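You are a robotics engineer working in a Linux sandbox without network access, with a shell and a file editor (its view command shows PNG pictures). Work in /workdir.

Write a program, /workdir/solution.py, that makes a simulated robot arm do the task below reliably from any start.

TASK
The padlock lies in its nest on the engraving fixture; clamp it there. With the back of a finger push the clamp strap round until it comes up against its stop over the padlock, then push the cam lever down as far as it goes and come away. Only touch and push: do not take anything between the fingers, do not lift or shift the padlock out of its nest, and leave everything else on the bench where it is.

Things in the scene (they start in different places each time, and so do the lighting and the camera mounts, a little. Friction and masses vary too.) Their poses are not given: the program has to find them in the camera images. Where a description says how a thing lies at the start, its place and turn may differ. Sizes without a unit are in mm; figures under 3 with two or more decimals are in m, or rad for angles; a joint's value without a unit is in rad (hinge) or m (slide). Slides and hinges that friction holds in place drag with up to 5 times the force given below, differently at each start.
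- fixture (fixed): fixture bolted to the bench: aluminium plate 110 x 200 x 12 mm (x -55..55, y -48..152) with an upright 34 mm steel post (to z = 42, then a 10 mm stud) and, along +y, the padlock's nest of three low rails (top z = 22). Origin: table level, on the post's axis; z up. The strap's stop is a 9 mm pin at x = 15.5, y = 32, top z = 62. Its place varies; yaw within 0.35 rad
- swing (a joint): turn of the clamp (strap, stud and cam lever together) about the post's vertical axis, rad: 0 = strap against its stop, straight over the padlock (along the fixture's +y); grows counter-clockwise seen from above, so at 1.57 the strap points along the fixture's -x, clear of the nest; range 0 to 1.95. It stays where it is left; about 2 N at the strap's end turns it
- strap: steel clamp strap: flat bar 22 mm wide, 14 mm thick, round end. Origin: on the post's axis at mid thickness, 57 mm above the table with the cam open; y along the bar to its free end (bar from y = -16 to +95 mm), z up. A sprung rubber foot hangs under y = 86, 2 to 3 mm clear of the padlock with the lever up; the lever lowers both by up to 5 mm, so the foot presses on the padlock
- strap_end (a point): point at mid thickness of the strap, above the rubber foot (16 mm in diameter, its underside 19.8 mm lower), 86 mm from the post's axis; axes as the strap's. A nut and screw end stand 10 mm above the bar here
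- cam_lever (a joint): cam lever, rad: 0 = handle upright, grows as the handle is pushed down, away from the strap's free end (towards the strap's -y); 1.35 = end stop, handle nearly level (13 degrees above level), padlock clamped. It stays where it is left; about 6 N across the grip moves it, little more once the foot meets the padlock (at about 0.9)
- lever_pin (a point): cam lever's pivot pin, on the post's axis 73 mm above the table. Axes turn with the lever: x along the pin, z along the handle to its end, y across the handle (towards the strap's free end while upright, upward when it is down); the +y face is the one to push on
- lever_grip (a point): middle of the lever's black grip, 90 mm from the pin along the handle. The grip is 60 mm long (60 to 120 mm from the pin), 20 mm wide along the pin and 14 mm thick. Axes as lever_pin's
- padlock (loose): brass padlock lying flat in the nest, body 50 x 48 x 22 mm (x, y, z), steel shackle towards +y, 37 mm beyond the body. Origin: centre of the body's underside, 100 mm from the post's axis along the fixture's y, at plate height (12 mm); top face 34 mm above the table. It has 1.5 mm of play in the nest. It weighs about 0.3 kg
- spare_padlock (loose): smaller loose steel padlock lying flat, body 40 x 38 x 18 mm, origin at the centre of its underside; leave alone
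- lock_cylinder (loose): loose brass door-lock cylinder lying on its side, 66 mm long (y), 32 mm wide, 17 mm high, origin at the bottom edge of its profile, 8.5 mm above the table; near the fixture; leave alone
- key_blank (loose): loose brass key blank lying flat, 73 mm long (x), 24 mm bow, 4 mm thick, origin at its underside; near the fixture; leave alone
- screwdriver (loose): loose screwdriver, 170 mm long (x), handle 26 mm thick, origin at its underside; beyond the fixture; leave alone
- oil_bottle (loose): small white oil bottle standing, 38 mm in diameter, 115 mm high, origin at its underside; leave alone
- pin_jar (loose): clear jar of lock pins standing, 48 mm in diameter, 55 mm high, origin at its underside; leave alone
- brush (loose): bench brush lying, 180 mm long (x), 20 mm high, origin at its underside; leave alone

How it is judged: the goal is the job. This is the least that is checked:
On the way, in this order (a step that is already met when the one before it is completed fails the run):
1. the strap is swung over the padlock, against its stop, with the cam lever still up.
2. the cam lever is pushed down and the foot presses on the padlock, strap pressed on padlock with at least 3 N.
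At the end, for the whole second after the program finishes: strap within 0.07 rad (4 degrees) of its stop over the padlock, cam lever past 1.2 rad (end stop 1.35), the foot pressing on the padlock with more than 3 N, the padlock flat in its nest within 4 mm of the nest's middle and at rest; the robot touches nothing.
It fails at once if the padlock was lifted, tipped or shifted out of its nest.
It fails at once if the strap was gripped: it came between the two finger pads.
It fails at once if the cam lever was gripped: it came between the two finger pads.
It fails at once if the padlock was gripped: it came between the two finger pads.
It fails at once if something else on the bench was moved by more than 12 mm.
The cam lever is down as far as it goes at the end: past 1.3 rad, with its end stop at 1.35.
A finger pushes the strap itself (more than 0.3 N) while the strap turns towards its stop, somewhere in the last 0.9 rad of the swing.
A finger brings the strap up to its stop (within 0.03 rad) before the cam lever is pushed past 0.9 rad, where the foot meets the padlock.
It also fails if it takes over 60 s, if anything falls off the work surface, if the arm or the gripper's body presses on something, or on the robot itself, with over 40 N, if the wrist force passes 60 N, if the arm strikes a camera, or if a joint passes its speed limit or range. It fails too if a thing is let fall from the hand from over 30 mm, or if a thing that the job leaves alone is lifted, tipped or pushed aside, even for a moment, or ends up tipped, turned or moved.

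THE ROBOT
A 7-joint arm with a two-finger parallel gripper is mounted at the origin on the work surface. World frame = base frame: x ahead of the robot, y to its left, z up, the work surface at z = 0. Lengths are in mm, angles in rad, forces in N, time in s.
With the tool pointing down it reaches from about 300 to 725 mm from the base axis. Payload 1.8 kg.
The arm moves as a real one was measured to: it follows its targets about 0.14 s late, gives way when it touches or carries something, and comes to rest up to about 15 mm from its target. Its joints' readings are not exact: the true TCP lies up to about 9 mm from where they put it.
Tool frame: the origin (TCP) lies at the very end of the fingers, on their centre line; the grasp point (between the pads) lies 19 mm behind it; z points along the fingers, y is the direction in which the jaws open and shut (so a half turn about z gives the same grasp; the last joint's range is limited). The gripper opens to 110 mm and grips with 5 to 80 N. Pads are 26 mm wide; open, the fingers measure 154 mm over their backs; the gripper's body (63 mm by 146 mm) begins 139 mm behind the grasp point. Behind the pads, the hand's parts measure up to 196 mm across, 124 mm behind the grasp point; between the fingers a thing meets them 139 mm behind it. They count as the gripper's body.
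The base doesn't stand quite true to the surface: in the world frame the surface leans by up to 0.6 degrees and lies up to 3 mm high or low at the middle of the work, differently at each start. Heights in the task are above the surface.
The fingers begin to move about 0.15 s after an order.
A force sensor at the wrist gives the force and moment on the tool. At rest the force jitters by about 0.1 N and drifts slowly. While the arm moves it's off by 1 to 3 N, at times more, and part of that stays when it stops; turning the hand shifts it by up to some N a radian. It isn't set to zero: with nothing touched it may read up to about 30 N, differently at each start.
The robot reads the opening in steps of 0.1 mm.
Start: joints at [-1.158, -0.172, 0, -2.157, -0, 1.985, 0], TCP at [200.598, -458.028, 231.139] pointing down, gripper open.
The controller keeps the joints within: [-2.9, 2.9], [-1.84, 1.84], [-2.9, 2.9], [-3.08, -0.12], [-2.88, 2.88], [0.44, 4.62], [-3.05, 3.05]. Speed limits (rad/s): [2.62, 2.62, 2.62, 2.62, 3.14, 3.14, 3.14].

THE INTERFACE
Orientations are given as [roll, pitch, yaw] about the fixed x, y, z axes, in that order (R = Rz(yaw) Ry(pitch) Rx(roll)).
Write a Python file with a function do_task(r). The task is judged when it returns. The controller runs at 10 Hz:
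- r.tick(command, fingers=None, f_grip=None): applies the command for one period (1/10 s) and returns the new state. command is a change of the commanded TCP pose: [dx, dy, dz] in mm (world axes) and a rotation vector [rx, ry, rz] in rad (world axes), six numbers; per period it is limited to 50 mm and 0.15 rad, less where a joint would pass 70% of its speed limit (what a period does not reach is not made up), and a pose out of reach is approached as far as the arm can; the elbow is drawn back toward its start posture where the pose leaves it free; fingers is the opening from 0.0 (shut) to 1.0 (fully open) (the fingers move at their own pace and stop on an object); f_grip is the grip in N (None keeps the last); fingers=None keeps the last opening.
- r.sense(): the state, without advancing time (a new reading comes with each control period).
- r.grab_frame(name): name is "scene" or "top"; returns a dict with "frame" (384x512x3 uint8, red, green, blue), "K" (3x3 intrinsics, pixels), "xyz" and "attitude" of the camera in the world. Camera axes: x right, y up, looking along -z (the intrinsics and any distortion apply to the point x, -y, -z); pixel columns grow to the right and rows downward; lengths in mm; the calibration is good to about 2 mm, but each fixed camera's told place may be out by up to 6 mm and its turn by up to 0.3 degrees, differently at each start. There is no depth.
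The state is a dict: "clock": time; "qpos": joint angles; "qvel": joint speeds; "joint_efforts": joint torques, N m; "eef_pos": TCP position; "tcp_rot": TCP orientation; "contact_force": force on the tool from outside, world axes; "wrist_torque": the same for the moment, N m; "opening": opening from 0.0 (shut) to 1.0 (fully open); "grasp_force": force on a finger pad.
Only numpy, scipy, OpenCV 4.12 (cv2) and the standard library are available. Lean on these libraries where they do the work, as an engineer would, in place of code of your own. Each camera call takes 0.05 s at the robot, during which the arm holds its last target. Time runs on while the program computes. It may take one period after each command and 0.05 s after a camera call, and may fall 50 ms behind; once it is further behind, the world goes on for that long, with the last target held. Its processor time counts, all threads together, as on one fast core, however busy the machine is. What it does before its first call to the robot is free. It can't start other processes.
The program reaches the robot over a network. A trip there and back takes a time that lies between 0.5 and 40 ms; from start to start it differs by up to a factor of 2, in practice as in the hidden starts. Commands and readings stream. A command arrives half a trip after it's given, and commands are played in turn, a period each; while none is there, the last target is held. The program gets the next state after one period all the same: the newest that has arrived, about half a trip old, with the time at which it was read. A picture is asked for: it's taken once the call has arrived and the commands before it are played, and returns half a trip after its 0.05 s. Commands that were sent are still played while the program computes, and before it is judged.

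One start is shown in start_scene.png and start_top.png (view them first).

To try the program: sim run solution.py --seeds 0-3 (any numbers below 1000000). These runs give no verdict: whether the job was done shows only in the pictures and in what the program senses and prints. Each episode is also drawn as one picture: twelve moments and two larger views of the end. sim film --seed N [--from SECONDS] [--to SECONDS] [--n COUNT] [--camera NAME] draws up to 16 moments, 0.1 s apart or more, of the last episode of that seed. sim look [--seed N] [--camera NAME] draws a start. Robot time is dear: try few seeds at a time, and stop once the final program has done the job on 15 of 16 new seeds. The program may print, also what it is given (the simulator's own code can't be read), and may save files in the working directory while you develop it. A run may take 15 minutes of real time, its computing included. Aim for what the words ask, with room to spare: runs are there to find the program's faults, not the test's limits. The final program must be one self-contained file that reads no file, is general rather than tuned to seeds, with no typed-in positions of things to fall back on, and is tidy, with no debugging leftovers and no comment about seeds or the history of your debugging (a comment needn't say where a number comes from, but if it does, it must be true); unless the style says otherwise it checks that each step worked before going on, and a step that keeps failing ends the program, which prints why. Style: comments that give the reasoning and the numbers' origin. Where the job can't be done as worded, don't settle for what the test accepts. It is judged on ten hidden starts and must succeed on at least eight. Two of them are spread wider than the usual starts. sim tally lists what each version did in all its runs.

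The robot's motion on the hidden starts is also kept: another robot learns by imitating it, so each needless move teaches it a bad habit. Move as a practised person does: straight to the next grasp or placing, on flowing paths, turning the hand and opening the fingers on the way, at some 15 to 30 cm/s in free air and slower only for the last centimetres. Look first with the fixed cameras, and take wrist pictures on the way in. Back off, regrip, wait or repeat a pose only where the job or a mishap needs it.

View /workdir/start_scene.png

View /workdir/start_top.png

```bash
cd /workdir; ls -la; sim --help; sim run --help; sim look --help; sim film --help; nproc; python3 -c "import matplotlib; print(matplotlib.__version__)"
```

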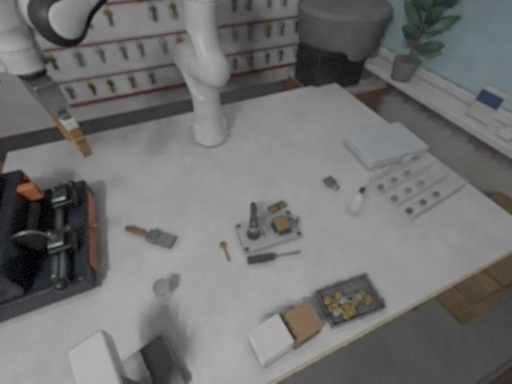

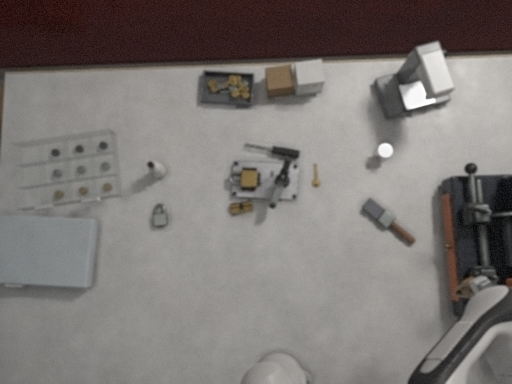

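```text
total 500
drwxr-xr-x  3 agent agent   4096 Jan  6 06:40 .
drwxr-xr-x 23 root  root    4096 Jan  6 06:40 ..
drwxr-xr-x  2 agent agent   4096 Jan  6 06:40 pics
-rw-r--r--  1 agent agent 244974 Jan  1  1970 start_scene.png
-rw-r--r--  1 agent agent 252574 Jan  1  1970 start_top.png
usage: sim [-h] {run,look,film,tally} ...

positional arguments:
  {run,look,film,tally}

options:
  -h, --help            show this help message and exit
usage: sim run [-h] [--seeds SEEDS] [--film] program

positional arguments:
  program

options:
  -h, --help     show this help message and exit
  --seeds SEEDS
  --film
usage: sim look [-h] [--seed SEED] [--camera CAMERA]

options:
  -h, --help       show this help message and exit
  --seed SEED
  --camera CAMERA
usage: sim film [-h] [--seed SEED] [--from START] [--to STOP] [--n N]
                [--camera CAMERA]

options:
  -h, --help       show this help message and exit
  --seed SEED
  --from START
  --to STOP
  --n N
  --camera CAMERA
4
Traceback (most recent call last):
  File "<string>", line 1, in <module>
    import matplotlib; print(matplotlib.__version__)
    ^^^^^^^^^^^^^^^^^
ModuleNotFoundError: No module named 'matplotlib'
```

```bash
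cd /workdir; cat > grab.py <<'E'
import numpy as np, pickle, time, os
def do_task(r):
    s=r.sense(); print(s)
    out={'s':s}
    for n in('scene','top'):
        out[n]=[r.grab_frame(n) for i in range(4)]
        print({k:v for k,v in out[n][0].items() if k!='frame'})
    os.makedirs('data',exist_ok=True)
    k=len(os.listdir('data'))
    pickle.dump(out,open('data/g%d_%d.pkl'%(k,os.getpid()),'wb'))
E
sim run grab.py --seeds 0; ls data pics
python3 -c "
import cv2,numpy as np
a=cv2.imread('start_scene.png')[180:280,215:325];b=cv2.imread('start_top.png')[130:230,210:320]
cv2.imwrite('z.png',cv2.resize(np.hstack([a,b]),None,fx=7,fy=7,interpolation=cv2.INTER_CUBIC))"; sim look --seed 1; sim tally
```

View /workdir/z.png

```text
seed 0: ran (1.82 s)
  peaks (forces smoothed over 0.04 s; joint_speed as a share of its limit): {'wrist_N': 0.04, 'joint_speed': 0.0}
  printed:
    {'clock': 0.0, 'qpos': array([-1.15800461e+00, -1.72401604e-01,  2.29710454e-05, -2.15716918e+00,
           -9.66236975e-08,  1.98513834e+00,  8.31733723e-06]), 'qvel': array([-0.00361412, -0.00143466, -0.00309196,  0.00020546,  0.00182406,
            0.00520941,  0.00044836]), 'joint_efforts': array([-5.92423539e-02, -2.67979688e+01, -2.14868391e-01,  2.51183733e+01,
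            7.22684212e-01,  2.64769147e+00, -2.18608829e-02]), 'eef_pos': array([ 200.57233243, -457.94832332,  231.2688562 ]), 'tcp_rot': array([ 3.14158863e+00, -3.70759173e-04, -1.15799026e+00]), 'contact_force': array([ 2.40748389,  4.57538373, -7.66046312]), 'wrist_torque': array([ 0.1420152 , -0.01150417,  0.03639926]), 'grasp_force': 0.0, 'opening': 1.0004343891402716}
    {'K': array([[264.96273087,   0.        , 256.23246615],
           [  0.        , 264.96273087, 189.95998265],
           [  0.        ,   0.        ,   1.        ]]), 'xyz': array([ 999.9164595 , -219.05439505,  781.62385405]), 'attitude': array([ 0.70177791, -0.00843012,  1.11377546])}
    {'K': array([[418.45162506,   0.        , 257.04656786],
           [  0.        , 418.45162506, 193.42855712],
           [  0.        ,   0.        ,   1.        ]]), 'xyz': array([ 366.59142898,   17.60285004, 1252.10258017]), 'attitude': array([ 0.12479187,  0.00360867, -1.57812903])}
1 run
data:
g0_862.pkl

pics:
picture: /workdir/pics/look_1.png
version 1, grab.py: 1 runs, on seeds 0; peak wrist force 0 N, highest fall 0 mm, largest shift of a thing to be left alone 0 mm
The program as it stands hasn't run.
```

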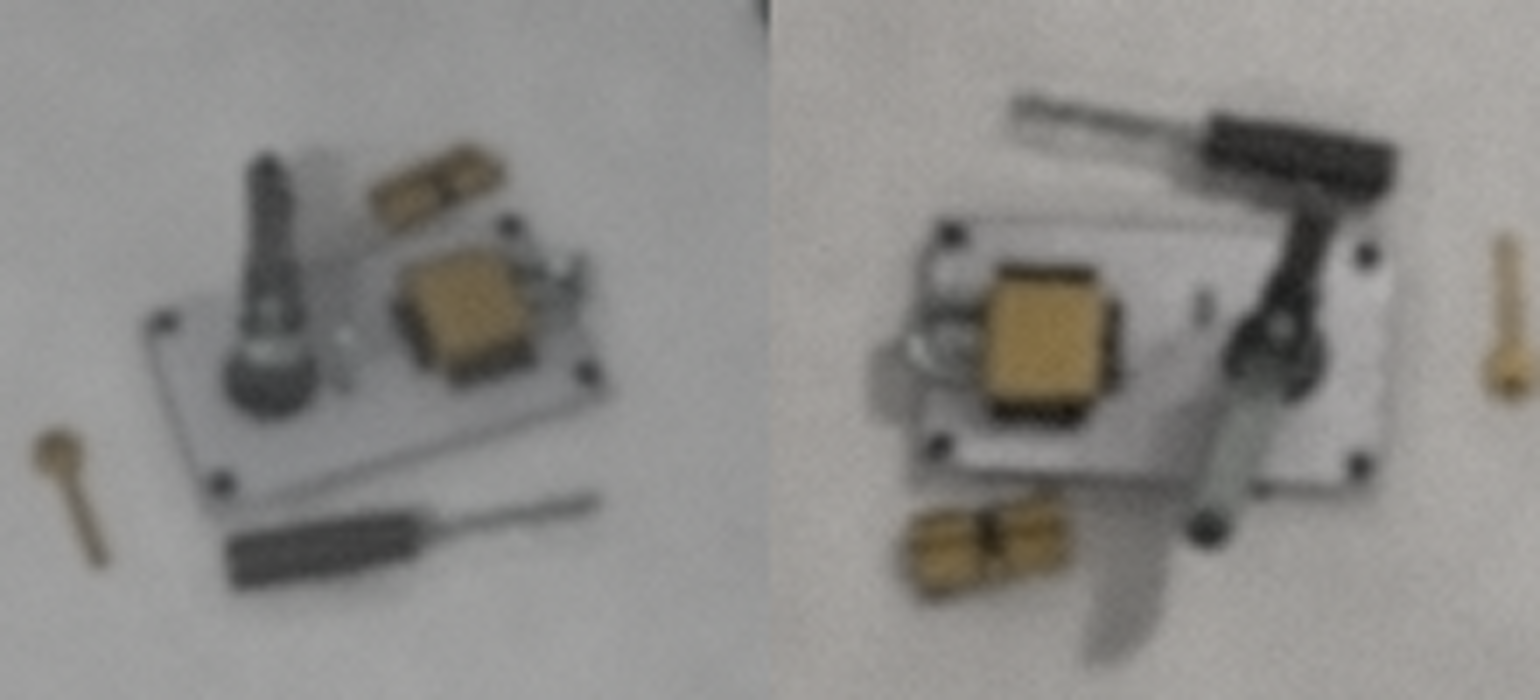

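```bash
cd /workdir; mv data/g0_* s0.pkl; for s in $(seq 1 15); do sim run grab.py --seeds $s >/dev/null; mv data/g* s$s.pkl; done; mv s*.pkl data/
cat > mont.py <<'E'
import cv2,numpy as np,pickle
for n in ('top','scene'):
    ims=[np.mean([f['frame'] for f in pickle.load(open(f'data/s{s}.pkl','rb'))[n]],0).astype('uint8')[...,::-1] for s in range(16)]
    cv2.imwrite(f'm_{n}.png',np.vstack([np.hstack(ims[i*4:i*4+4]) for i in range(4)]))
for s in range(16):
    d=pickle.load(open(f'data/s{s}.pkl','rb'))
    print(s,[(d[n][0]['xyz'].round(),d[n][0]['attitude'].round(2),d[n][0]['K'][0,0].round()) for n in('top','scene')], d['top'][0].keys())
E
python3 mont.py
```

View /workdir/m_top.png

View /workdir/m_scene.png

```text
0 [(array([ 367.,   18., 1252.]), array([ 0.12,  0.  , -1.58]), np.float64(418.0)), (array([1000., -219.,  782.]), array([ 0.7 , -0.01,  1.11]), np.float64(265.0))] dict_keys(['frame', 'K', 'xyz', 'attitude'])
1 [(array([ 359.,   36., 1272.]), array([ 0.12,  0.  , -1.59]), np.float64(418.0)), (array([1009., -238.,  739.]), array([ 0.75, -0.  ,  1.07]), np.float64(265.0))] dict_keys(['frame', 'K', 'xyz', 'attitude'])
2 [(array([ 357.,   42., 1277.]), array([ 0.13, -0.02, -1.56]), np.float64(418.0)), (array([1017., -212.,  764.]), array([0.7 , 0.01, 1.13]), np.float64(265.0))] dict_keys(['frame', 'K', 'xyz', 'attitude'])
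3 [(array([ 361.,   32., 1273.]), array([ 0.11,  0.01, -1.55]), np.float64(418.0)), (array([1011., -226.,  769.]), array([ 0.7 , -0.  ,  1.11]), np.float64(265.0))] dict_keys(['frame', 'K', 'xyz', 'attitude'])
4 [(array([ 358.,   25., 1276.]), array([ 0.13,  0.01, -1.56]), np.float64(418.0)), (array([1019., -198.,  768.]), array([0.74, 0.01, 1.12]), np.float64(265.0))] dict_keys(['frame', 'K', 'xyz', 'attitude'])
5 [(array([ 360.,   35., 1260.]), array([ 0.12, -0.01, -1.59]), np.float64(418.0)), (array([1006., -234.,  765.]), array([ 0.71, -0.02,  1.1 ]), np.float64(265.0))] dict_keys(['frame', 'K', 'xyz', 'attitude'])
6 [(array([ 396.,   18., 1266.]), array([ 0.1 ,  0.  , -1.56]), np.float64(418.0)), (array([1007., -224.,  772.]), array([ 0.72, -0.  ,  1.09]), np.float64(265.0))] dict_keys(['frame', 'K', 'xyz', 'attitude'])
7 [(array([ 341.,   16., 1255.]), array([ 0.14,  0.02, -1.54]), np.float64(418.0)), (array([ 989., -236.,  744.]), array([0.72, 0.01, 1.07]), np.float64(265.0))] dict_keys(['frame', 'K', 'xyz', 'attitude'])
8 [(array([ 384.,   44., 1268.]), array([ 0.1 , -0.03, -1.55]), np.float64(418.0)), (array([1034., -216.,  740.]), array([0.76, 0.01, 1.15]), np.float64(265.0))] dict_keys(['frame', 'K', 'xyz', 'attitude'])
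9 [(array([ 368.,   39., 1275.]), array([ 0.13, -0.01, -1.6 ]), np.float64(418.0)), (array([1012., -205.,  750.]), array([0.73, 0.  , 1.1 ]), np.float64(265.0))] dict_keys(['frame', 'K', 'xyz', 'attitude'])
10 [(array([ 394.,   22., 1282.]), array([ 0.08, -0.  , -1.54]), np.float64(418.0)), (array([1008., -213.,  762.]), array([ 0.7 , -0.  ,  1.09]), np.float64(265.0))] dict_keys(['frame', 'K', 'xyz', 'attitude'])
11 [(array([ 351.,   31., 1278.]), array([ 0.13,  0.01, -1.58]), np.float64(418.0)), (array([ 992., -196.,  765.]), array([0.7 , 0.  , 1.14]), np.float64(265.0))] dict_keys(['frame', 'K', 'xyz', 'attitude'])
12 [(array([ 359.,   50., 1263.]), array([ 0.13, -0.02, -1.57]), np.float64(418.0)), (array([1001., -205.,  782.]), array([ 0.69, -0.01,  1.15]), np.float64(265.0))] dict_keys(['frame', 'K', 'xyz', 'attitude'])
13 [(array([ 391.,   28., 1278.]), array([ 0.1 ,  0.01, -1.58]), np.float64(418.0)), (array([1029., -217.,  765.]), array([0.74, 0.01, 1.12]), np.float64(265.0))] dict_keys(['frame', 'K', 'xyz', 'attitude'])
14 [(array([ 374.,   39., 1267.]), array([ 0.1 , -0.01, -1.55]), np.float64(418.0)), (array([1015., -222.,  763.]), array([ 0.71, -0.02,  1.11]), np.float64(265.0))] dict_keys(['frame', 'K', 'xyz', 'attitude'])
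15 [(array([ 354.,   29., 1273.]), array([ 0.12,  0.01, -1.55]), np.float64(418.0)), (array([1000., -245.,  748.]), array([ 0.73, -0.03,  1.07]), np.float64(265.0))] dict_keys(['frame', 'K', 'xyz', 'attitude'])
```

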